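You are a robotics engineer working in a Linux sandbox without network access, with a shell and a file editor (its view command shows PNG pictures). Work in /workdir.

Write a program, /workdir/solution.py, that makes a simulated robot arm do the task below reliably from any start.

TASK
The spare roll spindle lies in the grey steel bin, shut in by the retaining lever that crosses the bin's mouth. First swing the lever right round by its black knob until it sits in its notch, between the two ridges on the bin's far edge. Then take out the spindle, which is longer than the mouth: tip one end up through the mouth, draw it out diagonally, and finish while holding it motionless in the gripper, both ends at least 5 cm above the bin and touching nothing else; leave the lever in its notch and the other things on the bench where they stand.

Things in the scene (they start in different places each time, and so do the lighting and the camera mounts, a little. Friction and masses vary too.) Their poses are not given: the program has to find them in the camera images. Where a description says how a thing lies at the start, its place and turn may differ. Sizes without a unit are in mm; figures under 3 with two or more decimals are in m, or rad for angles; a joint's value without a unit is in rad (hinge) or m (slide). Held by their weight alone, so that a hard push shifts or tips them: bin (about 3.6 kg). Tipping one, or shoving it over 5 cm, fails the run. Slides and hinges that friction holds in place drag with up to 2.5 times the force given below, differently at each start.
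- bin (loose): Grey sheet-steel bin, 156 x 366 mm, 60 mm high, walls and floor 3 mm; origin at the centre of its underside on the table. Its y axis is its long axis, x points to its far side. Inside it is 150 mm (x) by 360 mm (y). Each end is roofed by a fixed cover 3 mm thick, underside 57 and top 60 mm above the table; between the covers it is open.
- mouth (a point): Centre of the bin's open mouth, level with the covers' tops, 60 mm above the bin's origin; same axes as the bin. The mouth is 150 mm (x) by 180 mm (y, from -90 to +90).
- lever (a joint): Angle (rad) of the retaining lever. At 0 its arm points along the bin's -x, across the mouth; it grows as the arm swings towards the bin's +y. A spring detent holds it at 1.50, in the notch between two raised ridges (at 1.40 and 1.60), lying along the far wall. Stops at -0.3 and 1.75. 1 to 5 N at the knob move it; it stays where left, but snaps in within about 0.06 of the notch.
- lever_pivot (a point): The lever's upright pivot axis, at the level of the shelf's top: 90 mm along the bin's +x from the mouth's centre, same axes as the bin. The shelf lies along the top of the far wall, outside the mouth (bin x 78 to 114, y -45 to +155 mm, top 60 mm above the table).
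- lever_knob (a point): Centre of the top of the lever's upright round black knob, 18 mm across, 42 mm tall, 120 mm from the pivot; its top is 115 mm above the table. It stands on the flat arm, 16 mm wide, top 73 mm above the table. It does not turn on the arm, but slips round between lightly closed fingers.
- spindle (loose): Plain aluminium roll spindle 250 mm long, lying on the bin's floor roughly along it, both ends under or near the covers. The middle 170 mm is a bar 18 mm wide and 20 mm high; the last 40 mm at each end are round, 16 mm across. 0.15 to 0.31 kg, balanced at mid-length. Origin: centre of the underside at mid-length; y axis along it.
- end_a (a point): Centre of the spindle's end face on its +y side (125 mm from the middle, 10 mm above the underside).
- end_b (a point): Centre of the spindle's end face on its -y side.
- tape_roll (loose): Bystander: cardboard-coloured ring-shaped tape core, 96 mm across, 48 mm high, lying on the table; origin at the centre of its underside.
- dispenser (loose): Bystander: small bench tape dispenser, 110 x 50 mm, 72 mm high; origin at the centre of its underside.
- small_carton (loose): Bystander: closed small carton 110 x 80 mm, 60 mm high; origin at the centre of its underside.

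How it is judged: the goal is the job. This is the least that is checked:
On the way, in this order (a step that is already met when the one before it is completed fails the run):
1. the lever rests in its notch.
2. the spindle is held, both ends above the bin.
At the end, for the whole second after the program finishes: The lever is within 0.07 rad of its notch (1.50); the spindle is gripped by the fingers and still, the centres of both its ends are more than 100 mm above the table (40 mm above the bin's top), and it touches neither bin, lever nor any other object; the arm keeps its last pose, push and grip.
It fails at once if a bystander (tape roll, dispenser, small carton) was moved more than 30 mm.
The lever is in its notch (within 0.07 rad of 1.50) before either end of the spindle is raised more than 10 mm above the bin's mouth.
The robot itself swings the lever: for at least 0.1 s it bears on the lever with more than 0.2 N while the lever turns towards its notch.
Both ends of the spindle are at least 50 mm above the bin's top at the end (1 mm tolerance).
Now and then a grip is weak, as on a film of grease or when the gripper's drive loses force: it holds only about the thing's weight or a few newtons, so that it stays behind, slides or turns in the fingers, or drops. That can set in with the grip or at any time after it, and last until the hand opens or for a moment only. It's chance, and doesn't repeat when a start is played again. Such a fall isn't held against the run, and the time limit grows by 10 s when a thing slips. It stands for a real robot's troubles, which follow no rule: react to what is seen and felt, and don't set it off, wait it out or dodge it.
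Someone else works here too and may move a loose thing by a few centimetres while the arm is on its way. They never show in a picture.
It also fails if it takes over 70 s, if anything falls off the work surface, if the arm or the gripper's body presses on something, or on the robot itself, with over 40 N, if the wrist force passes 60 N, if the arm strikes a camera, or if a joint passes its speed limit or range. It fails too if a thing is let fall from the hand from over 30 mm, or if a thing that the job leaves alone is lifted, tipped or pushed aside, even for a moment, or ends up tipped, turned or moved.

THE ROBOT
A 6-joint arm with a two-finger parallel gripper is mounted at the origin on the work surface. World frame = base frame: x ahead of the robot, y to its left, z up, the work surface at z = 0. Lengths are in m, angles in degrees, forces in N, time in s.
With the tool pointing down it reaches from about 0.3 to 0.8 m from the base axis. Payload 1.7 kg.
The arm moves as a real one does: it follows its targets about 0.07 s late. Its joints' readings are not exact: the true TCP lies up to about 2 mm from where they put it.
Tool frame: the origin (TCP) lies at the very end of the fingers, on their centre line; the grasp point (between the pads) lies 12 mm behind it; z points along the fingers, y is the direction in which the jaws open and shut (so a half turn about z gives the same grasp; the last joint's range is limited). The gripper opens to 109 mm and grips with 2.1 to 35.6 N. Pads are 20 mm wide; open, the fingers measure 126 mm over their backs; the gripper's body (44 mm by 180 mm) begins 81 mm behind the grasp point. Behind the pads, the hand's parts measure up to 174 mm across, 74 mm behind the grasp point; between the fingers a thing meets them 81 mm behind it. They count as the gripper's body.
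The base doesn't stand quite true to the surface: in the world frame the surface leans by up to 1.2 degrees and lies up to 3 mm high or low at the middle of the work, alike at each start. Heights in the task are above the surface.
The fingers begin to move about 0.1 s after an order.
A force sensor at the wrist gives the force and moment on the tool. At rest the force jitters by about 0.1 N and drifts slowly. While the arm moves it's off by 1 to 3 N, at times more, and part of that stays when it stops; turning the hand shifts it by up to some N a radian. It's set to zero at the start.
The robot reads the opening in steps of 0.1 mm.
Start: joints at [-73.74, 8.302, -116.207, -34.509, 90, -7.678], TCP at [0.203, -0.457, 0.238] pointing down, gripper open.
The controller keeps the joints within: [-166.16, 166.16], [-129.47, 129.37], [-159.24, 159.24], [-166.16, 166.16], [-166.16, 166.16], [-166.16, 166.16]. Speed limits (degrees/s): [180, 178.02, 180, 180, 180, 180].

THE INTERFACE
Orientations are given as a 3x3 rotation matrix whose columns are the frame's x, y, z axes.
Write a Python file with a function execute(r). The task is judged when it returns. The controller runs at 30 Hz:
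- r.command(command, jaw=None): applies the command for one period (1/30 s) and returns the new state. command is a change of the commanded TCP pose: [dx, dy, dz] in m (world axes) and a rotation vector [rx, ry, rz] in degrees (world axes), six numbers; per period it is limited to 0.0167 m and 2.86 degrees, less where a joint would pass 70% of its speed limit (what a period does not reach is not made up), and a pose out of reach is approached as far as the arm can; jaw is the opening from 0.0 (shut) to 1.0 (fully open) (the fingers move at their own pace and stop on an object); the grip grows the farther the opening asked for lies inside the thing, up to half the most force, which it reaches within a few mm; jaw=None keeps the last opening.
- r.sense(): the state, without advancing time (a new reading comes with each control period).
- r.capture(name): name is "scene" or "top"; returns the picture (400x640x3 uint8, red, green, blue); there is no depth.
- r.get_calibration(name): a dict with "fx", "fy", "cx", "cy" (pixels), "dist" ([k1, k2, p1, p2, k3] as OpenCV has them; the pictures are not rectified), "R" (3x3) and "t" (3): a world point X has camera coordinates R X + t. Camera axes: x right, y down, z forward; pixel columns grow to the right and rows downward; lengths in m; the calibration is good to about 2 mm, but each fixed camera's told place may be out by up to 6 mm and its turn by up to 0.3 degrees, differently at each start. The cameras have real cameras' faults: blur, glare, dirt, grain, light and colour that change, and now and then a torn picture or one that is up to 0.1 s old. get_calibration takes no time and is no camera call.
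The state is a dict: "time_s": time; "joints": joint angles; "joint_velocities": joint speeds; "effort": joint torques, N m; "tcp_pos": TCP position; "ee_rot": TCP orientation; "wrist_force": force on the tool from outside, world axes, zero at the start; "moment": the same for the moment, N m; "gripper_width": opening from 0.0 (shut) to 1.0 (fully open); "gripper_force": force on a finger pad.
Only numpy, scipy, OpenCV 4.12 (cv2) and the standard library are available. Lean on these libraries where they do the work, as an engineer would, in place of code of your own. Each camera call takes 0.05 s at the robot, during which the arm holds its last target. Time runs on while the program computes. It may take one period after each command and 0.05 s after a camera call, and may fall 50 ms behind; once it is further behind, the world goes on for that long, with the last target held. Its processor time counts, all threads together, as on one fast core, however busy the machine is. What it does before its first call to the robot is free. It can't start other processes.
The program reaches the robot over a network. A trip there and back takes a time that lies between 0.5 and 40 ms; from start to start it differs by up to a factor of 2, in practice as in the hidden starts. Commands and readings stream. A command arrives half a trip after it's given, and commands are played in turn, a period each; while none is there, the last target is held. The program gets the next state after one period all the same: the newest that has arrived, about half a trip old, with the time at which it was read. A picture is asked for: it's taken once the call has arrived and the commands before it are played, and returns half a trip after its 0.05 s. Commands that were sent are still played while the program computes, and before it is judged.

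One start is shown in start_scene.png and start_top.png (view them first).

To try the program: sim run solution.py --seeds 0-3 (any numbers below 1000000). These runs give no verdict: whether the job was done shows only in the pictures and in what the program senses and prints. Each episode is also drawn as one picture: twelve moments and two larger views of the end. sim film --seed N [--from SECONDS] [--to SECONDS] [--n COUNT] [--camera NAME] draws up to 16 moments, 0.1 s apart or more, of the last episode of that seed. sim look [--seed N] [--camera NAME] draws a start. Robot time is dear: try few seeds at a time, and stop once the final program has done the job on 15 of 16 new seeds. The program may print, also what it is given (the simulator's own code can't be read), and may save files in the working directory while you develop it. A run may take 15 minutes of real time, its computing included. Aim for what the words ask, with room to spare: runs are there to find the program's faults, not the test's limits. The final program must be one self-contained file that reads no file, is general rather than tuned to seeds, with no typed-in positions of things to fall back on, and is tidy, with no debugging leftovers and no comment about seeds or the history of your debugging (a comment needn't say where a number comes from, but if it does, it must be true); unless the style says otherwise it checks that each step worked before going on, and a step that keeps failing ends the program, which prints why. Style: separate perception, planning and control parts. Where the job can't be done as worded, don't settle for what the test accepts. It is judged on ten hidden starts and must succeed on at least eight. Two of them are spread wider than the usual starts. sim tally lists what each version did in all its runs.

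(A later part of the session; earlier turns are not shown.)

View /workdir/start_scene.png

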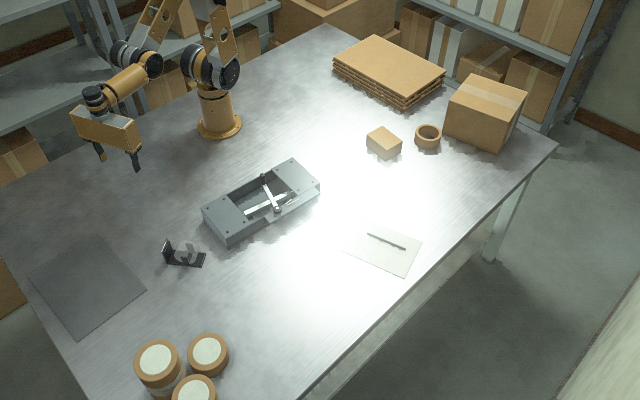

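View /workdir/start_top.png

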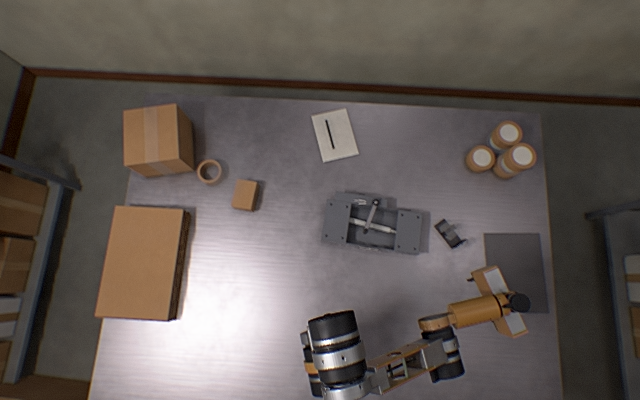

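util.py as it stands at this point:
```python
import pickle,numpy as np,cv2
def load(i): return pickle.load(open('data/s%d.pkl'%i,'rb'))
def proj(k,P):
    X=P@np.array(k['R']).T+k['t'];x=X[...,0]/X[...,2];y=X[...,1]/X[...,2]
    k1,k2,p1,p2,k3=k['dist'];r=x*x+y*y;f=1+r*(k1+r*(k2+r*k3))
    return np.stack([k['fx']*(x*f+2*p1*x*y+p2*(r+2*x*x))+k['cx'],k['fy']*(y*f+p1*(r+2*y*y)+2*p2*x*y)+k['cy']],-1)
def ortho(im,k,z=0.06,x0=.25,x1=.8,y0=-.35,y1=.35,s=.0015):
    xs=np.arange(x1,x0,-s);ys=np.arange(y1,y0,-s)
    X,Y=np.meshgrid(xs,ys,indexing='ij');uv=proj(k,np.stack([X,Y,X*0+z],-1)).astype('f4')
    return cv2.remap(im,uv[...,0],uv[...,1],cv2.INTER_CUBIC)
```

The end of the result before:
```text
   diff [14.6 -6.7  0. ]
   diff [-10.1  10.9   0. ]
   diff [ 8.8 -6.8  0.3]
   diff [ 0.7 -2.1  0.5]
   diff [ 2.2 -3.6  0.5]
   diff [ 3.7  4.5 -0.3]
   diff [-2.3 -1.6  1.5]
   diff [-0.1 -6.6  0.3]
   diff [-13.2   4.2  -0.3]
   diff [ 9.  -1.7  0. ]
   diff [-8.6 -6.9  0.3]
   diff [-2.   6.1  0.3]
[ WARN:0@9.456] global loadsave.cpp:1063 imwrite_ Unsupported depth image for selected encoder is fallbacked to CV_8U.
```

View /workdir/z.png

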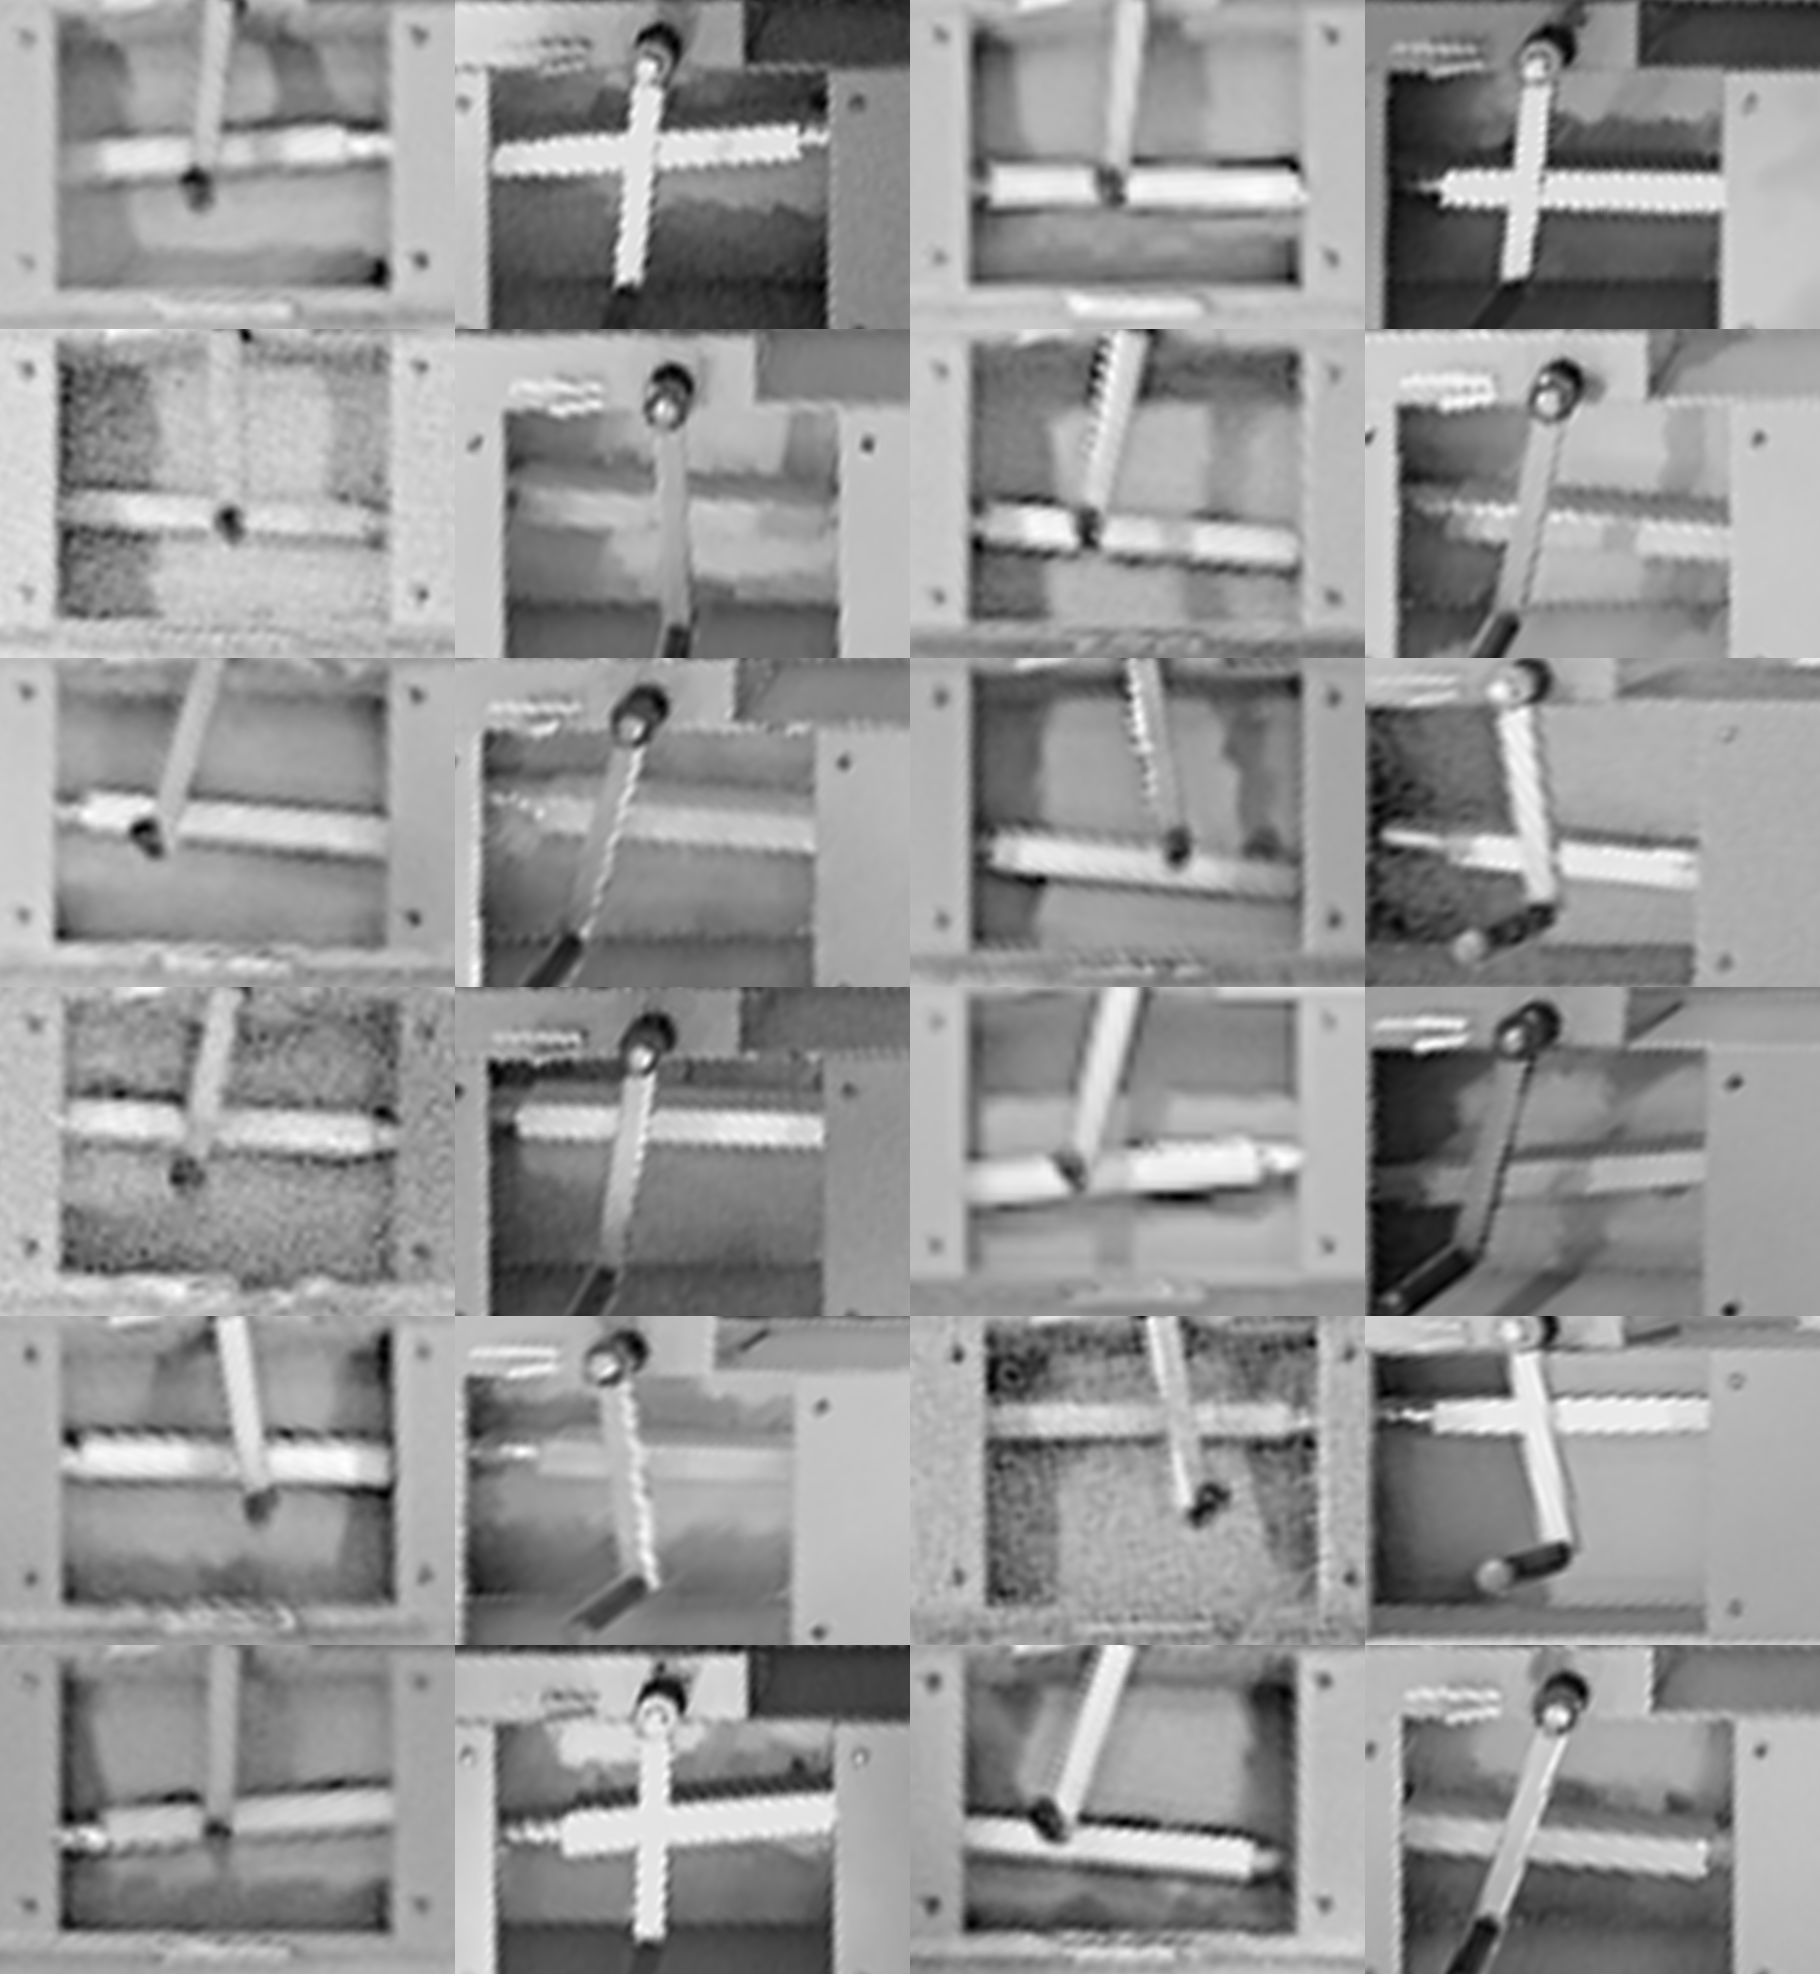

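```bash
cd /workdir; (sed -n '1,/^def ortho/p' util.py | head -n -1; sed -n '3,/^if __name/p' p1.py | head -n -1; cat <<'E'
from scipy.spatial.transform import Rotation as Ro
def down(p): return np.array([[np.cos(p),np.sin(p),0],[np.sin(p),-np.cos(p),0],[0,0,-1]])
def execute(r):
    L=[];pics={};s=r.sense();T=[s['tcp_pos'].copy(),s['ee_rot'].copy()];tag=['']
    def step(p,R,j=None):
        s=r.command(np.r_[p-T[0],Ro.from_matrix(R@T[1].T).as_rotvec(degrees=True)],None if j is None else j/.109);T[:]=[p,R];L.append(dict(s,tag=tag[0],cmd=p,j=j));return s
    def wait(n,j=None):
        return np.mean([step(T[0],T[1],j)['wrist_force'] for _ in range(n)][-4:],0)
    def move(p,R,j=None,v=.3):
        p=np.array(p);p0,R0=T;w=Ro.from_matrix(R@R0.T).as_rotvec();n=int(30*max(np.linalg.norm(p-p0)/v*1.5,np.linalg.norm(w)/1.3*1.5,.4))
        for i in range(1,n+1):
            u=i/n;u=u*u*(3-2*u);step(p0+u*(p-p0),Ro.from_rotvec(u*w).as_matrix()@R0,j)
        return wait(10)
    def snap(n):
        pics[n]={c:[r.capture(c) for _ in range(3)] for c in('top','scene')}
    snap('start');ps=[];cal={c:r.get_calibration(c) for c in('top','scene')}
    for c in cal:
        g=gray(pics['start'][c]);k=cal[c]
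        s0,p=search(g,k,(.55,0),np.radians(np.arange(-60,61,2.5)),.3,.35,.003)
        s,p=search(g,k,p,p[2]+np.radians(np.arange(-2,2.1,.25)),.01,.01,.001);ps.append(p)
    b=np.mean(ps,0);print(ps)
    W=lambda x,y,z:np.array([b[0]+np.cos(b[2])*x-np.sin(b[2])*y,b[1]+np.sin(b[2])*x+np.cos(b[2])*y,z])
    a=.08;K=(.09-.12*np.cos(a),.12*np.sin(a));R=down(b[2]-a-np.pi/2)
    tag[0]='hover';move(W(*K,.135),R,.06);snap('hover')
    tag[0]='desc';f0=move(W(*K,.088),R,v=.08);snap('knob')
    tag[0]='close';j=.045;wait(10,j)
    while j>.016:
        j-=.0004;s=step(T[0],R,j)
        if np.linalg.norm(s['wrist_force']-f0)>.7 or s['gripper_force']>.7:break
    wait(12,.06)
    tag[0]='up';move(W(*K,.135),R)
    R=down(b[2]-np.pi/2)
    for n,(x,y) in enumerate([(-.04,.135),(.04,-.135),(-.04,-.135)]):
        tag[0]='go';move(W(x,y,.135 if n<2 else .07),R,0.0);f0=move(W(x,y,.069),R,v=.15);tag[0]='touch%d'%n
        for i in range(70):
            s=step(T[0]-[0,0,.0003],R)
            if s['wrist_force'][2]-f0[2]>3:break
        wait(6);tag[0]='go';move(W(x,y,.135 if n!=1 else .07),R)
    move(W(0,0,.135),R,.05);snap('mid')
    pickle.dump((L,pics,cal,ps),open('data/e_%.3f.pkl'%b[0],'wb'))
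E
) > ex.py; sim run ex.py --seeds 0-1; ls data pics
```

```text
seed 0: ran (24.88 s, 1.09 s of it while the program computed)
  peaks (forces smoothed over 0.04 s; joint_speed as a share of its limit): {'wrist_N': 12.91, 'joint_speed': 0.35}
  printed:
    [array([ 0.56971075, -0.00726315, -0.32288591]), array([ 5.55091283e-01, -5.38606485e-04, -3.22885912e-01])]
seed 1: ran (24.53 s, 1.02 s of it while the program computed)
  peaks (forces smoothed over 0.04 s; joint_speed as a share of its limit): {'wrist_N': 14.85, 'joint_speed': 0.35}
  printed:
    [array([ 0.52096043,  0.04670871, -0.08726646]), array([ 0.53104701,  0.03578805, -0.08726646])]
seed 0 drawn, picture: /workdir/pics/film_14_0.png
seed 1 drawn, picture: /workdir/pics/film_14_1.png
2 run
data:
e_0.526.pkl
e_0.562.pkl
s0.pkl
s1.pkl
s10.pkl
s11.pkl
s2.pkl
s3.pkl
s4.pkl
s5.pkl
s6.pkl
s7.pkl
s8.pkl
s9.pkl

pics:
film_14_0.png
film_14_1.png
```

```bash
cd /workdir; python3 -c "
from util import *
np.set_printoptions(suppress=True,precision=2,linewidth=200)
rows=[]
for f in ('0.562','0.526'):
  L,pics,cal,ps=pickle.load(open('data/e_%s.pkl'%f,'rb'))
  for t in ['hover','desc','close','touch0','touch1','touch2']:
    S=[s for s in L if s['tag']==t];print(t)
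    S={'hover':S[::7],'desc':S[::6],'close':S[:10:2]+S[-24:]}.get(t,S[:1]+S[-13:])
    for s in S: print('%.2f'%s['time_s'],s['tcp_pos']*1e3,(s['tcp_pos']-s['cmd'])*1e3,s['wrist_force'],s['moment']*10,'j',s['j'] and round(s['j']*1e3,1),'%.1f %.1f'%(s['gripper_width']*109,s['gripper_force']))
  for c in cal:
    u,v=proj(cal[c],np.r_[ps[0][:2],.1]).astype(int)
    rows.append(np.hstack([cv2.resize(pics[n][c][0][v-70:v+70,u-100:u+100,::-1],None,fx=3,fy=3,interpolation=cv2.INTER_CUBIC) for n in('hover','knob','mid')]))
cv2.imwrite('z.png',np.vstack(rows))
"
```

View /workdir/z.png

```text
hover
1.46 [ 202.76 -456.55  237.66] [-0.13 -0.18  0.03] [-0.07 -0.08 -0.33] [ 0.06  0.05 -0.06] j 60.0 109.0 0.0
1.69 [ 206.24 -451.05  235.45] [-4.31 -5.47  0.17] [-0.35 -0.47 -0.56] [-0.29  0.3  -0.06] j 60.0 90.7 0.0
1.93 [ 222.25 -429.03  231.68] [-6.35 -8.87  1.94] [ 0.87  0.13 -0.07] [-0.28  0.    0.01] j 60.0 61.2 0.0
2.16 [ 246.51 -394.88  224.36] [ -8.52 -11.94   2.73] [-0.58  0.02 -0.38] [ 0.01  0.08 -0.01] j 60.0 60.0 0.0
2.39 [ 277.71 -351.03  215.03] [-10.11 -14.24   3.46] [-0.02 -0.83 -0.65] [-0.    0.04 -0.01] j 60.0 60.0 0.0
2.62 [ 313.81 -300.2   204.21] [-11.12 -15.68   4.03] [ 0.74 -0.8  -0.36] [-0.21 -0.02  0.03] j 60.0 60.0 0.0
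2.86 [ 353.28 -245.7   195.27] [-11.08 -16.68   7.18] [ 0.68 -0.75  0.38] [-0.01 -0.14 -0.05] j 60.0 60.0 0.0
3.09 [ 392.3  -188.81  181.93] [-11.76 -15.72   6.03] [1.28 1.09 0.6 ] [-0.09 -0.33 -0.11] j 60.0 60.0 0.0
3.33 [ 429.09 -133.37  168.23] [-12.96 -13.75   3.98] [ 2.17 -1.63 -0.39] [-0.16 -0.4  -0.02] j 60.0 60.0 0.0
3.56 [464.43 -83.62 157.3 ] [-11.84 -12.19   3.56] [ 1.85 -1.85 -0.49] [-0.2  -0.62 -0.01] j 60.0 60.0 0.0
3.79 [494.69 -41.11 148.01] [-10.03  -9.74   3.  ] [ 1.49 -1.27  0.14] [-0.29 -0.66  0.08] j 60.0 60.0 0.0
4.03 [519.1   -8.89 142.12] [-6.28 -6.62  3.44] [ 1.22 -0.16 -0.01] [-0.23 -0.73  0.  ] j 60.0 60.0 0.0
4.26 [533.7   10.4  138.24] [-2.52 -2.59  2.89] [ 1.98 -1.34  0.17] [-0.21 -0.65  0.07] j 60.0 60.0 0.0
4.49 [537.28  14.44 136.23] [-0.08 -0.15  1.23] [ 1.29 -0.94 -0.36] [-0.32 -0.55 -0.05] j None 60.0 0.0
desc
5.07 [537.47  14.37 135.81] [ 0.12 -0.22  1.01] [ 1.31 -1.13 -0.19] [-0.42 -0.54 -0.01] j None 60.0 0.0
5.27 [538.09  14.29 132.01] [ 0.73 -0.3   5.4 ] [ 1.79 -1.58  0.13] [-0.36 -0.53 -0.05] j None 60.0 0.0
5.47 [538.19  14.28 117.8 ] [ 0.83 -0.31  6.3 ] [ 1.08 -0.96  0.04] [-0.33 -0.48 -0.01] j None 60.0 0.0
5.67 [537.39  14.35 100.95] [ 0.03 -0.24  4.56] [ 1.99 -0.97  0.47] [-0.4  -0.79  0.1 ] j None 60.0 0.0
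5.87 [537.14  14.38  89.58] [-0.22 -0.21  1.37] [ 1.65 -1.23 -0.04] [-0.38 -0.58  0.09] j None 60.0 0.0
6.07 [537.25  14.38  88.02] [-0.11 -0.21  0.02] [ 1.57 -0.95  0.18] [-0.33 -0.6   0.02] j None 60.0 0.0
close
6.61 [537.27  14.37  88.05] [-0.09 -0.22  0.05] [ 1.67 -0.76 -0.36] [-0.3  -0.55  0.02] j 45.0 60.0 0.0
6.67 [537.26  14.39  88.03] [-0.1  -0.2   0.03] [ 1.47 -0.94  0.04] [-0.28 -0.6   0.07] j 45.0 60.0 0.0
6.74 [537.26  14.38  88.02] [-0.1  -0.21  0.02] [ 1.46 -0.84 -0.13] [-0.39 -0.35 -0.02] j 45.0 55.7 0.0
6.81 [537.27  14.37  88.04] [-0.09 -0.22  0.04] [ 1.69 -1.18 -0.19] [-0.38 -0.46  0.17] j 45.0 48.1 0.0
6.88 [537.27  14.39  88.06] [-0.09 -0.2   0.06] [ 1.42 -1.15 -0.15] [-0.29 -0.55  0.12] j 45.0 45.8 0.0
8.51 [537.52  14.35  88.83] [ 0.16 -0.24  0.83] [ 1.47 -0.84 -0.22] [-0.35 -0.52 -0.02] j 25.8 27.5 0.0
8.54 [537.55  14.35  88.85] [ 0.19 -0.24  0.85] [ 1.58 -0.89  0.03] [-0.36 -0.67  0.02] j 25.4 27.1 0.0
8.57 [537.52  14.36  88.82] [ 0.16 -0.23  0.82] [ 1.43 -1.06 -0.09] [-0.41 -0.44 -0.08] j 25.0 26.7 0.0
8.61 [537.53  14.34  88.83] [ 0.17 -0.25  0.83] [ 1.37 -0.99  0.03] [-0.37 -0.53 -0.04] j 24.6 26.3 0.0
8.64 [537.53  14.36  88.84] [ 0.17 -0.23  0.84] [ 1.27 -0.95 -0.1 ] [-0.34 -0.48  0.07] j 24.2 25.9 0.0
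8.68 [537.55  14.34  88.84] [ 0.19 -0.25  0.84] [ 1.34 -0.98 -0.2 ] [-0.25 -0.66  0.03] j 23.8 25.4 0.0
8.71 [537.54  14.36  88.85] [ 0.18 -0.23  0.85] [ 1.56 -1.07 -0.11] [-0.27 -0.51  0.01] j 23.4 25.0 0.0
8.74 [537.52  14.35  88.82] [ 0.16 -0.24  0.82] [ 1.3  -1.09  0.02] [-0.35 -0.6   0.06] j 23.0 24.6 0.0
8.78 [537.53  14.35  88.84] [ 0.17 -0.24  0.84] [ 1.8  -1.   -0.17] [-0.29 -0.49  0.  ] j 22.6 24.2 0.0
8.81 [537.53  14.34  88.84] [ 0.17 -0.25  0.84] [ 1.45 -1.07  0.07] [-0.22 -0.4   0.06] j 22.2 23.9 0.0
8.84 [537.53  14.35  88.84] [ 0.17 -0.24  0.84] [ 1.53 -0.97  0.03] [-0.25 -0.55 -0.07] j 21.8 23.5 0.0
8.88 [537.58  14.31  88.87] [ 0.22 -0.28  0.87] [ 3.6  -1.45 -1.13] [-0.69 -4.4   0.04] j 21.4 23.1 1.0
8.91 [537.63  14.27  88.9 ] [ 0.27 -0.32  0.9 ] [ 8.07 -1.93 -2.85] [ -1.76 -12.51   0.23] j 60.0 22.7 3.2
8.94 [537.68  14.06  88.94] [ 0.32 -0.53  0.94] [ 8.84 -2.6  -4.53] [ -2.7  -13.73   0.19] j 60.0 22.4 3.7
8.97 [537.7   13.94  88.95] [ 0.34 -0.65  0.95] [ 8.44 -2.65 -4.49] [ -2.3  -12.78   0.22] j 60.0 22.0 3.5
9.01 [537.59  13.93  88.89] [ 0.23 -0.66  0.89] [ 0.78 -1.   -0.35] [-0.33 -0.1   0.04] j 60.0 23.0 0.0
9.04 [537.63  13.93  88.93] [ 0.28 -0.67  0.93] [ 1.16 -0.94  0.12] [-0.26 -0.37 -0.04] j 60.0 26.2 0.0
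9.07 [537.62  13.92  88.93] [ 0.27 -0.67  0.93] [ 1.29 -1.1  -0.03] [-0.31 -0.44  0.04] j 60.0 30.5 0.0
9.11 [537.61  13.91  88.91] [ 0.26 -0.68  0.91] [ 1.11 -1.21 -0.1 ] [-0.47 -0.49 -0.15] j 60.0 35.2 0.0
9.14 [537.63  13.91  88.93] [ 0.28 -0.68  0.93] [ 1.35 -0.86  0.15] [-0.45 -0.51 -0.08] j 60.0 40.2 0.0
9.18 [537.64  13.91  88.92] [ 0.28 -0.69  0.92] [ 1.24 -1.15  0.04] [-0.39 -0.48  0.09] j 60.0 45.3 0.0
9.21 [537.63  13.92  88.93] [ 0.27 -0.67  0.93] [ 1.13 -1.27 -0.13] [-0.36 -0.53 -0.03] j 60.0 50.5 0.0
9.24 [537.62  13.9   88.92] [ 0.26 -0.69  0.92] [ 1.2  -1.08 -0.11] [-0.51 -0.49  0.04] j 60.0 55.1 0.0
9.28 [537.63  13.9   88.92] [ 0.27 -0.69  0.92] [ 1.33 -0.88  0.1 ] [-0.43 -0.4  -0.08] j 60.0 57.5 0.0
touch0
11.94 [567.2  136.36  68.84] [-0.11 -0.45  0.14] [ 1.62 -0.56 -0.09] [-0.34 -0.44 -0.05] j None 0.5 0.0
12.97 [567.46 136.39  60.8 ] [ 0.16 -0.43  1.4 ] [ 1.58 -0.92  0.06] [-0.35 -0.53 -0.04] j None 0.5 0.0
13.01 [567.46 136.39  60.51] [ 0.16 -0.43  1.41] [ 1.74 -1.19  0.15] [-0.23 -0.5  -0.04] j None 0.5 0.0
13.04 [567.46 136.38  60.21] [ 0.16 -0.44  1.41] [ 1.54 -0.89  0.32] [-0.31 -0.55 -0.06] j None 0.5 0.0
13.07 [567.46 136.38  59.91] [ 0.16 -0.44  1.41] [ 1.76 -0.81 -0.21] [-0.25 -0.59 -0.07] j None 0.5 0.0
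13.11 [567.45 136.38  59.59] [ 0.15 -0.43  1.39] [ 1.54 -0.63 -0.09] [-0.18 -0.6   0.03] j None 0.5 0.0
13.14 [567.46 136.38  59.3 ] [ 0.15 -0.44  1.4 ] [ 1.61 -1.    0.2 ] [-0.42 -0.46 -0.03] j None 0.5 0.0
13.18 [567.53 136.38  59.13] [ 0.23 -0.44  1.53] [-4.44 -1.57  7.52] [-2.01 11.8   0.05] j None 0.5 3.7
13.21 [567.69 136.4   59.11] [ 0.38 -0.42  1.51] [-4.21 -1.83  9.28] [-2.26 11.85  0.  ] j None 0.5 4.5
13.24 [567.78 136.41  59.11] [ 0.47 -0.4   1.51] [-4.71 -1.9   8.78] [-2.51 12.61 -0.05] j None 0.5 4.3
13.28 [567.82 136.41  59.13] [ 0.51 -0.4   1.53] [-4.94 -1.98  8.65] [-2.69 13.02  0.06] j None 0.5 4.4
13.31 [567.82 136.41  59.12] [ 0.51 -0.41  1.52] [-4.88 -1.91  8.82] [-2.66 13.03  0.06] j None 0.5 4.4
13.34 [567.81 136.42  59.12] [ 0.5  -0.39  1.52] [-5.03 -1.78  8.86] [-2.63 12.91 -0.16] j None 0.5 4.4
13.38 [567.81 136.43  59.13] [ 0.5  -0.38  1.53] [-4.79 -2.    8.77] [-2.69 12.96  0.04] j None 0.5 4.4
touch1
16.84 [ 557.44 -144.87   68.54] [-0.05 -0.25 -0.16] [ 1.71 -0.7  -0.2 ] [-0.35 -0.48  0.04] j None 0.5 0.0
17.71 [ 557.68 -145.03   62.4 ] [ 0.19 -0.41  1.5 ] [ 0.87 -0.97 -0.24] [-0.25 -0.44  0.06] j None 0.5 0.0
17.74 [ 557.68 -145.03   62.08] [ 0.18 -0.41  1.48] [ 0.9  -0.84  0.  ] [-0.19 -0.37  0.08] j None 0.5 0.0
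17.77 [ 557.68 -145.03   61.77] [ 0.18 -0.42  1.47] [ 1.36 -0.56 -0.11] [-0.24 -0.43  0.03] j None 0.5 0.0
17.81 [ 557.66 -145.03   61.44] [ 0.16 -0.41  1.44] [ 1.22 -0.63 -0.14] [-0.1  -0.49  0.01] j None 0.5 0.0
17.84 [ 557.66 -145.04   61.14] [ 0.16 -0.42  1.44] [ 1.32 -0.45 -0.  ] [-0.16 -0.39  0.09] j None 0.5 0.0
17.88 [ 557.66 -145.04   60.83] [ 0.17 -0.42  1.43] [ 1.4  -0.64 -0.29] [-0.27 -0.49 -0.01] j None 0.5 0.0
17.91 [ 557.68 -145.04   60.55] [ 0.19 -0.42  1.45] [-0.18  0.    3.03] [ 0.92  2.83 -0.15] j None 0.5 1.8
17.94 [ 557.79 -145.08   60.48] [ 0.29 -0.46  1.38] [-5.89  2.1  10.88] [ 5.25 14.76 -0.24] j None 0.5 5.5
17.98 [ 557.91 -145.09   60.5 ] [ 0.41 -0.48  1.4 ] [-4.7   2.17  9.13] [ 5.07 12.17 -0.26] j None 0.5 4.4
18.01 [ 557.93 -145.11   60.5 ] [ 0.43 -0.49  1.4 ] [-4.13  1.72  8.51] [ 4.71 11.33 -0.21] j None 0.5 4.1
18.04 [ 557.93 -145.1    60.5 ] [ 0.43 -0.49  1.4 ] [-4.12  1.86  8.28] [ 4.81 11.36 -0.3 ] j None 0.5 4.1
18.07 [ 557.92 -145.11   60.49] [ 0.43 -0.49  1.39] [-4.01  1.81  8.44] [ 4.9  11.25 -0.19] j None 0.5 4.1
18.11 [ 557.94 -145.1    60.49] [ 0.44 -0.49  1.39] [-4.07  1.9   8.26] [ 4.75 11.33 -0.23] j None 0.5 4.1
touch2
20.34 [ 481.98 -119.73   69.9 ] [ 0.35 -0.5   1.2 ] [ 1.54 -0.87  0.15] [-0.2  -0.43  0.04] j None 0.5 0.0
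21.07 [ 482.09 -119.78   63.66] [ 0.46 -0.54  1.56] [ 1.63 -0.84 -0.17] [-0.3  -0.51 -0.02] j None 0.5 0.0
21.11 [ 482.01 -119.76   63.32] [ 0.38 -0.53  1.52] [ 1.56 -0.97  0.32] [-0.29 -0.27 -0.06] j None 0.5 0.0
21.14 [ 481.97 -119.73   62.99] [ 0.33 -0.5   1.49] [ 1.21 -0.62  0.23] [-0.27 -0.58  0.08] j None 0.5 0.0
21.18 [ 481.95 -119.71   62.68] [ 0.32 -0.48  1.48] [ 1.17 -0.92  0.21] [-0.29 -0.52  0.01] j None 0.5 0.0
21.21 [ 481.91 -119.71   62.35] [ 0.28 -0.48  1.45] [ 1.3  -0.93  0.13] [-0.36 -0.43  0.06] j None 0.5 0.0
21.24 [ 481.9  -119.71   62.05] [ 0.26 -0.48  1.45] [ 1.46 -0.9   0.19] [-0.18 -0.57  0.04] j None 0.5 0.0
21.27 [ 481.96 -119.74   61.86] [ 0.33 -0.51  1.56] [-2.57  1.52  7.11] [ 3.85  8.28 -0.14] j None 0.5 3.4
21.31 [ 482.07 -119.8    61.82] [ 0.43 -0.57  1.52] [-5.1   1.85 11.26] [ 5.01 12.89 -0.18] j None 0.5 5.7
21.34 [ 482.17 -119.86   61.83] [ 0.54 -0.63  1.53] [-4.96  1.9  11.32] [ 5.09 13.08 -0.15] j None 0.5 5.5
21.38 [ 482.19 -119.87   61.83] [ 0.56 -0.64  1.53] [-5.13  2.   11.72] [ 5.1  13.2  -0.06] j None 0.5 5.6
21.41 [ 482.18 -119.88   61.82] [ 0.55 -0.64  1.52] [-5.19  2.37 11.49] [ 5.   12.81 -0.11] j None 0.5 5.5
21.44 [ 482.19 -119.87   61.82] [ 0.56 -0.64  1.52] [-4.92  2.09 11.42] [ 5.07 12.76 -0.03] j None 0.5 5.5
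21.48 [ 482.19 -119.88   61.82] [ 0.56 -0.65  1.52] [-4.91  2.12 11.34] [ 4.93 12.74 -0.12] j None 0.5 5.5
hover
1.40 [ 202.76 -456.55  237.66] [-0.11 -0.19  0.04] [-0.1  -0.09  0.2 ] [-0.12  0.01 -0.13] j 60.0 109.0 0.0
1.63 [ 205.62 -450.64  235.4 ] [-3.85 -5.71  0.08] [-0.52  0.4  -0.42] [-0.31  0.13  0.07] j 60.0 90.7 0.0
1.87 [ 219.73 -427.22  232.07] [-5.31 -9.24  2.18] [-0.48  0.21  1.78] [-0.14  0.   -0.11] j 60.0 61.2 0.0
2.10 [ 240.66 -390.96  224.95] [ -7.2  -12.49   3.01] [-0.14  0.06  0.19] [-0.11  0.04  0.03] j 60.0 60.0 0.0
2.33 [ 267.59 -344.35  215.76] [ -8.62 -14.94   3.69] [-0.14 -0.28  0.44] [-0.07  0.07 -0.06] j 60.0 60.0 0.0
2.57 [ 298.82 -290.27  205.07] [ -9.54 -16.53   4.22] [-0.27  0.24 -0.9 ] [-0.12  0.05 -0.07] j 60.0 60.0 0.0
2.80 [ 332.88 -231.92  195.16] [ -9.72 -17.45   6.23] [-0.64 -0.52  1.3 ] [0.   0.07 0.02] j 60.0 60.0 0.0
3.03 [ 367.86 -171.9   184.09] [ -9.36 -17.35   7.23] [ 0.09 -0.41 -0.21] [-0.04  0.02 -0.02] j 60.0 60.0 0.0
3.27 [ 398.68 -111.69  169.39] [-11.8  -14.72   4.12] [-0.52  0.27 -0.91] [-0.04  0.25 -0.21] j 60.0 60.0 0.0
3.50 [429.85 -57.95 158.63] [-10.81 -13.23   3.88] [-1.1   0.12 -0.4 ] [ 0.16 -0.05 -0.04] j 60.0 60.0 0.0
3.73 [456.66 -11.46 149.23] [ -9.4  -10.71   3.33] [-0.4   0.16 -0.41] [ 0.05 -0.16 -0.09] j 60.0 60.0 0.0
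3.97 [477.62  24.59 142.03] [-7.33 -7.35  2.72] [-0.93  0.14 -1.48] [ 0.18 -0.07 -0.18] j 60.0 60.0 0.0
4.20 [492.13  47.13 138.28] [-3.47 -3.25  2.68] [-0.85 -0.4  -0.02] [ 0.11 -0.1  -0.08] j 60.0 60.0 0.0
4.43 [497.82  53.22 136.77] [ 0.49 -0.16  1.77] [-0.86 -0.29 -0.08] [-0.06 -0.05 -0.25] j None 60.0 0.0
4.67 [497.57  53.19 136.48] [ 0.24 -0.19  1.48] [-0.96 -0.47 -0.12] [-0.01  0.01 -0.18] j None 60.0 0.0
desc
5.04 [497.45  53.18 135.83] [ 0.12 -0.21  1.04] [-0.92 -0.26  0.28] [-0.07  0.1  -0.01] j None 60.0 0.0
5.24 [498.35  53.16 132.19] [ 1.02 -0.22  5.58] [-0.79  0.25 -0.04] [-0.03 -0.14 -0.09] j None 60.0 0.0
5.44 [498.11  53.17 117.72] [ 0.77 -0.22  6.22] [-0.55 -0.29  0.01] [ 0.04  0.1  -0.28] j None 60.0 0.0
5.64 [497.5   53.17 100.92] [ 0.16 -0.21  4.54] [-0.24 -0.07 -0.42] [ 0.05 -0.01 -0.11] j None 60.0 0.0
5.84 [497.1   53.18  89.5 ] [-0.23 -0.2   1.3 ] [-0.47 -0.34 -0.17] [ 0.11  0.   -0.17] j None 60.0 0.0
6.04 [497.23  53.18  88.01] [-0.11 -0.21  0.01] [-0.9  -0.2   0.01] [ 0.01  0.04 -0.09] j None 60.0 0.0
close
6.59 [497.22  53.18  88.  ] [-0.12 -0.2   0.  ] [-0.91 -0.12 -0.05] [ 0.01  0.06 -0.15] j 45.0 60.0 0.0
6.66 [497.23  53.17  88.  ] [-0.11 -0.21  0.  ] [-1.16 -0.15 -0.11] [ 0.05  0.01 -0.13] j 45.0 60.0 0.0
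6.72 [497.3   53.19  88.22] [-0.03 -0.2   0.22] [-1.04 -0.45  0.33] [ 0.07  0.12 -0.21] j 45.0 55.7 0.0
6.79 [497.42  53.18  88.53] [ 0.08 -0.2   0.53] [-0.69 -0.19 -0.06] [-0.04 -0.03 -0.15] j 45.0 48.1 0.0
6.86 [497.48  53.19  88.72] [ 0.14 -0.2   0.72] [-0.83  0.23  0.01] [-0.06 -0.09 -0.22] j 45.0 45.8 0.0
8.26 [497.22  52.85  88.66] [-0.11 -0.54  0.66] [-0.71 -0.36  0.07] [-0.1   0.06 -0.03] j 28.6 30.3 0.0
8.29 [497.23  52.86  88.67] [-0.11 -0.53  0.67] [-0.75 -0.06  0.16] [-0.06 -0.09 -0.08] j 28.2 29.8 0.0
8.32 [497.24  52.86  88.68] [-0.1  -0.52  0.68] [-0.62 -0.07  0.16] [-0.05 -0.07 -0.09] j 27.8 29.4 0.0
8.36 [497.24  52.86  88.68] [-0.09 -0.52  0.68] [-0.46 -0.38 -0.01] [-0.09  0.   -0.16] j 27.4 29.0 0.0
8.39 [497.23  52.86  88.67] [-0.1  -0.53  0.67] [-0.6  -0.33  0.09] [-0.06  0.08 -0.08] j 27.0 28.6 0.0
8.43 [497.23  52.85  88.66] [-0.11 -0.53  0.66] [-0.81 -0.44  0.  ] [-0.06  0.02 -0.09] j 26.6 28.3 0.0
8.46 [497.25  52.86  88.68] [-0.08 -0.53  0.68] [-0.83 -0.25  0.26] [-0.09  0.14 -0.12] j 26.2 27.9 0.0
8.49 [497.24  52.86  88.67] [-0.1  -0.53  0.67] [-0.47 -0.09  0.01] [-0.11  0.09 -0.19] j 25.8 27.5 0.0
8.53 [497.22  52.85  88.66] [-0.12 -0.53  0.66] [-0.7  -0.13 -0.03] [-0.05  0.03 -0.02] j 25.4 27.1 0.0
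8.56 [497.24  52.86  88.68] [-0.09 -0.53  0.68] [-0.74 -0.5   0.02] [-0.12  0.05 -0.15] j 25.0 26.7 0.0
8.59 [497.23  52.86  88.68] [-0.1  -0.52  0.68] [-0.58 -0.23  0.12] [-0.04  0.01 -0.06] j 24.6 26.3 0.0
8.62 [497.24  52.86  88.67] [-0.09 -0.52  0.67] [-0.39 -0.54  0.13] [-0.08 -0.06 -0.13] j 24.2 25.9 0.0
8.66 [497.23  52.85  88.68] [-0.1  -0.53  0.68] [-0.79 -0.3   0.05] [-0.11  0.06 -0.  ] j 60.0 25.4 0.0
8.69 [497.24  52.85  88.66] [-0.1  -0.53  0.66] [-0.75 -0.26  0.12] [-0.03  0.1  -0.05] j 60.0 25.0 0.0
8.72 [497.23  52.86  88.67] [-0.1  -0.53  0.67] [-0.57 -0.05  0.06] [-0.08  0.03 -0.11] j 60.0 24.6 0.0
8.76 [497.23  52.85  88.67] [-0.11 -0.53  0.67] [-0.67 -0.15  0.3 ] [-0.11  0.02 -0.06] j 60.0 25.8 0.0
8.79 [497.23  52.85  88.66] [-0.11 -0.53  0.66] [-0.69  0.03  0.14] [-0.08 -0.09 -0.08] j 60.0 28.9 0.0
8.82 [497.24  52.85  88.67] [-0.1  -0.53  0.67] [-0.79 -0.26  0.19] [-0.08  0.01 -0.08] j 60.0 33.2 0.0
8.86 [497.25  52.84  88.68] [-0.09 -0.54  0.68] [-0.85 -0.26 -0.08] [-0.08  0.02 -0.04] j 60.0 37.9 0.0
8.89 [497.25  52.86  88.68] [-0.09 -0.52  0.68] [-0.5  -0.46  0.15] [ 0.   -0.06  0.02] j 60.0 42.9 0.0
8.93 [497.23  52.84  88.65] [-0.11 -0.55  0.65] [-0.9  -0.23  0.1 ] [ 0.    0.   -0.21] j 60.0 48.0 0.0
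8.96 [497.24  52.86  88.67] [-0.1  -0.52  0.67] [-0.86 -0.11  0.02] [-0.07 -0.02 -0.11] j 60.0 53.2 0.0
8.99 [497.25  52.84  88.69] [-0.08 -0.54  0.69] [-0.65  0.01  0.02] [-0.08  0.01  0.06] j 60.0 56.6 0.0
9.03 [497.23  52.87  88.67] [-0.1  -0.52  0.67] [-0.59 -0.16  0.08] [-0.07 -0.02 -0.17] j 60.0 58.4 0.0
touch0
11.69 [497.86 178.56  68.75] [-0.07 -0.66  0.05] [-0.78 -0.31 -0.21] [-0.11  0.   -0.08] j None 0.5 0.0
12.59 [498.12 178.76  62.09] [ 0.2  -0.46  1.49] [-0.5   0.41  0.29] [-0.   -0.   -0.11] j None 0.5 0.0
12.62 [498.08 178.76  61.75] [ 0.16 -0.46  1.45] [-0.64 -0.01  0.25] [-0.01 -0.03 -0.11] j None 0.5 0.0
12.66 [498.08 178.76  61.43] [ 0.16 -0.46  1.43] [-0.95 -0.14  0.35] [-0.11  0.08 -0.05] j None 0.5 0.0
12.69 [498.09 178.76  61.14] [ 0.17 -0.46  1.44] [-0.91  0.11  0.63] [-0.02  0.09 -0.08] j None 0.5 0.0
12.72 [498.08 178.77  60.83] [ 0.15 -0.46  1.43] [-0.84 -0.27  0.21] [-0.2   0.07 -0.09] j None 0.5 0.0
12.76 [498.08 178.76  60.52] [ 0.15 -0.46  1.42] [-0.95  0.02  0.41] [-0.07 -0.09 -0.27] j None 0.5 0.0
12.79 [498.12 178.78  60.3 ] [ 0.2  -0.44  1.5 ] [-4.94 -0.95  6.37] [-2.    8.94 -0.08] j None 0.5 3.0
12.82 [498.25 178.79  60.26] [ 0.33 -0.43  1.46] [-8.19 -1.63 11.95] [-3.75 15.66 -0.01] j None 0.5 5.8
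12.86 [498.35 178.82  60.27] [ 0.43 -0.4   1.47] [-8.1  -1.79 11.01] [-3.73 15.21  0.06] j None 0.5 5.3
12.89 [498.36 178.83  60.26] [ 0.44 -0.4   1.46] [-7.61 -1.86 10.62] [-3.54 14.98 -0.15] j None 0.5 5.3
12.93 [498.36 178.82  60.25] [ 0.44 -0.4   1.45] [-7.6  -1.92 10.73] [-3.37 14.67 -0.03] j None 0.5 5.2
12.96 [498.37 178.82  60.27] [ 0.45 -0.4   1.47] [-7.57 -1.81 10.73] [-3.58 14.67  0.1 ] j None 0.5 5.2
12.99 [498.38 178.83  60.27] [ 0.45 -0.39  1.47] [-7.49 -1.6  10.78] [-3.46 14.72  0.05] j None 0.5 5.2
touch1
16.46 [554.   -97.05  68.6 ] [-0.08 -0.33 -0.1 ] [-0.81 -0.34 -0.14] [-0.   -0.04 -0.08] j None 0.5 0.0
17.36 [554.27 -97.18  62.11] [ 0.18 -0.46  1.51] [-0.37 -0.39 -0.06] [ 0.07  0.02 -0.12] j None 0.5 0.0
17.39 [554.25 -97.17  61.77] [ 0.16 -0.44  1.47] [-0.45 -0.5  -0.24] [ 0.13  0.01 -0.02] j None 0.5 0.0
17.43 [554.25 -97.16  61.45] [ 0.16 -0.44  1.45] [-0.69 -0.3  -0.3 ] [-0.   -0.01 -0.15] j None 0.5 0.0
17.46 [554.23 -97.18  61.15] [ 0.15 -0.45  1.45] [-0.46 -0.29  0.26] [-0.06  0.03 -0.12] j None 0.5 0.0
17.49 [554.24 -97.17  60.85] [ 0.16 -0.45  1.45] [-0.31 -0.31  0.04] [-0.03  0.02 -0.  ] j None 0.5 0.0
17.52 [554.23 -97.18  60.53] [ 0.15 -0.45  1.43] [-0.37 -0.29  0.21] [-0.13  0.07 -0.23] j None 0.5 0.0
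17.56 [554.3  -97.2   60.36] [ 0.21 -0.48  1.56] [-7.15  1.68  8.37] [ 3.63 13.43 -0.36] j None 0.5 4.1
17.59 [554.42 -97.21  60.35] [ 0.34 -0.49  1.55] [-7.87  2.56 11.61] [ 5.   15.7  -0.29] j None 0.5 5.7
17.62 [554.5  -97.23  60.35] [ 0.41 -0.51  1.55] [-8.33  2.83 11.05] [ 5.53 15.81 -0.34] j None 0.5 5.4
17.66 [554.5  -97.21  60.36] [ 0.42 -0.48  1.56] [-8.15  2.65 10.61] [ 5.38 15.61 -0.24] j None 0.5 5.3
17.69 [554.51 -97.22  60.36] [ 0.42 -0.49  1.56] [-7.85  2.92 10.54] [ 5.52 15.64 -0.3 ] j None 0.5 5.3
17.73 [554.49 -97.24  60.35] [ 0.41 -0.51  1.55] [-8.1   2.85 10.85] [ 5.54 15.55 -0.19] j None 0.5 5.3
17.76 [554.49 -97.22  60.34] [ 0.4  -0.49  1.54] [-7.88  2.77 10.73] [ 5.51 15.55 -0.37] j None 0.5 5.3
touch2
19.99 [475.08 -90.38  70.11] [ 0.69 -0.63  1.41] [-0.72 -0.41 -0.09] [-0.07 -0.03  0.04] j None 0.5 0.0
20.73 [474.54 -90.2   63.5 ] [ 0.15 -0.44  1.4 ] [-0.82 -0.63  0.22] [-0.05 -0.06 -0.05] j None 0.5 0.0
20.76 [474.54 -90.2   63.2 ] [ 0.15 -0.45  1.4 ] [-0.83 -0.42  0.31] [-0.03 -0.05 -0.09] j None 0.5 0.0
20.79 [474.53 -90.21  62.9 ] [ 0.14 -0.46  1.4 ] [-0.74 -0.09  0.46] [ 0.1   0.11 -0.07] j None 0.5 0.0
20.82 [474.54 -90.2   62.62] [ 0.15 -0.45  1.42] [-0.73 -0.28  0.27] [ 0.02 -0.03 -0.02] j None 0.5 0.0
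20.86 [474.53 -90.19  62.29] [ 0.14 -0.44  1.39] [-0.72 -0.65 -0.18] [ 0.02  0.1  -0.01] j None 0.5 0.0
20.89 [474.52 -90.2   61.98] [ 0.13 -0.45  1.38] [-0.92 -0.51 -0.03] [-0.04  0.1  -0.13] j None 0.5 0.1
20.93 [474.59 -90.23  61.85] [ 0.2  -0.48  1.55] [-8.    2.04 10.98] [ 4.59 15.52 -0.25] j None 0.5 5.4
20.96 [474.73 -90.27  61.84] [ 0.34 -0.52  1.54] [-7.88  2.12 12.45] [ 4.47 15.42 -0.18] j None 0.5 6.3
20.99 [474.81 -90.31  61.83] [ 0.42 -0.56  1.53] [-8.09  2.12 12.8 ] [ 4.52 16.3  -0.16] j None 0.5 6.4
21.02 [474.84 -90.33  61.84] [ 0.45 -0.58  1.54] [-8.32  2.04 12.87] [ 4.58 16.52 -0.11] j None 0.5 6.4
21.06 [474.84 -90.32  61.83] [ 0.45 -0.57  1.53] [-8.21  2.15 12.85] [ 4.54 16.   -0.19] j None 0.5 6.2
21.09 [474.84 -90.33  61.83] [ 0.45 -0.57  1.53] [-8.14  2.18 12.58] [ 4.54 16.04 -0.04] j None 0.5 6.2
21.12 [474.83 -90.33  61.83] [ 0.44 -0.57  1.53] [-8.17  2.08 12.62] [ 4.46 16.06 -0.1 ] j None 0.5 6.2
```

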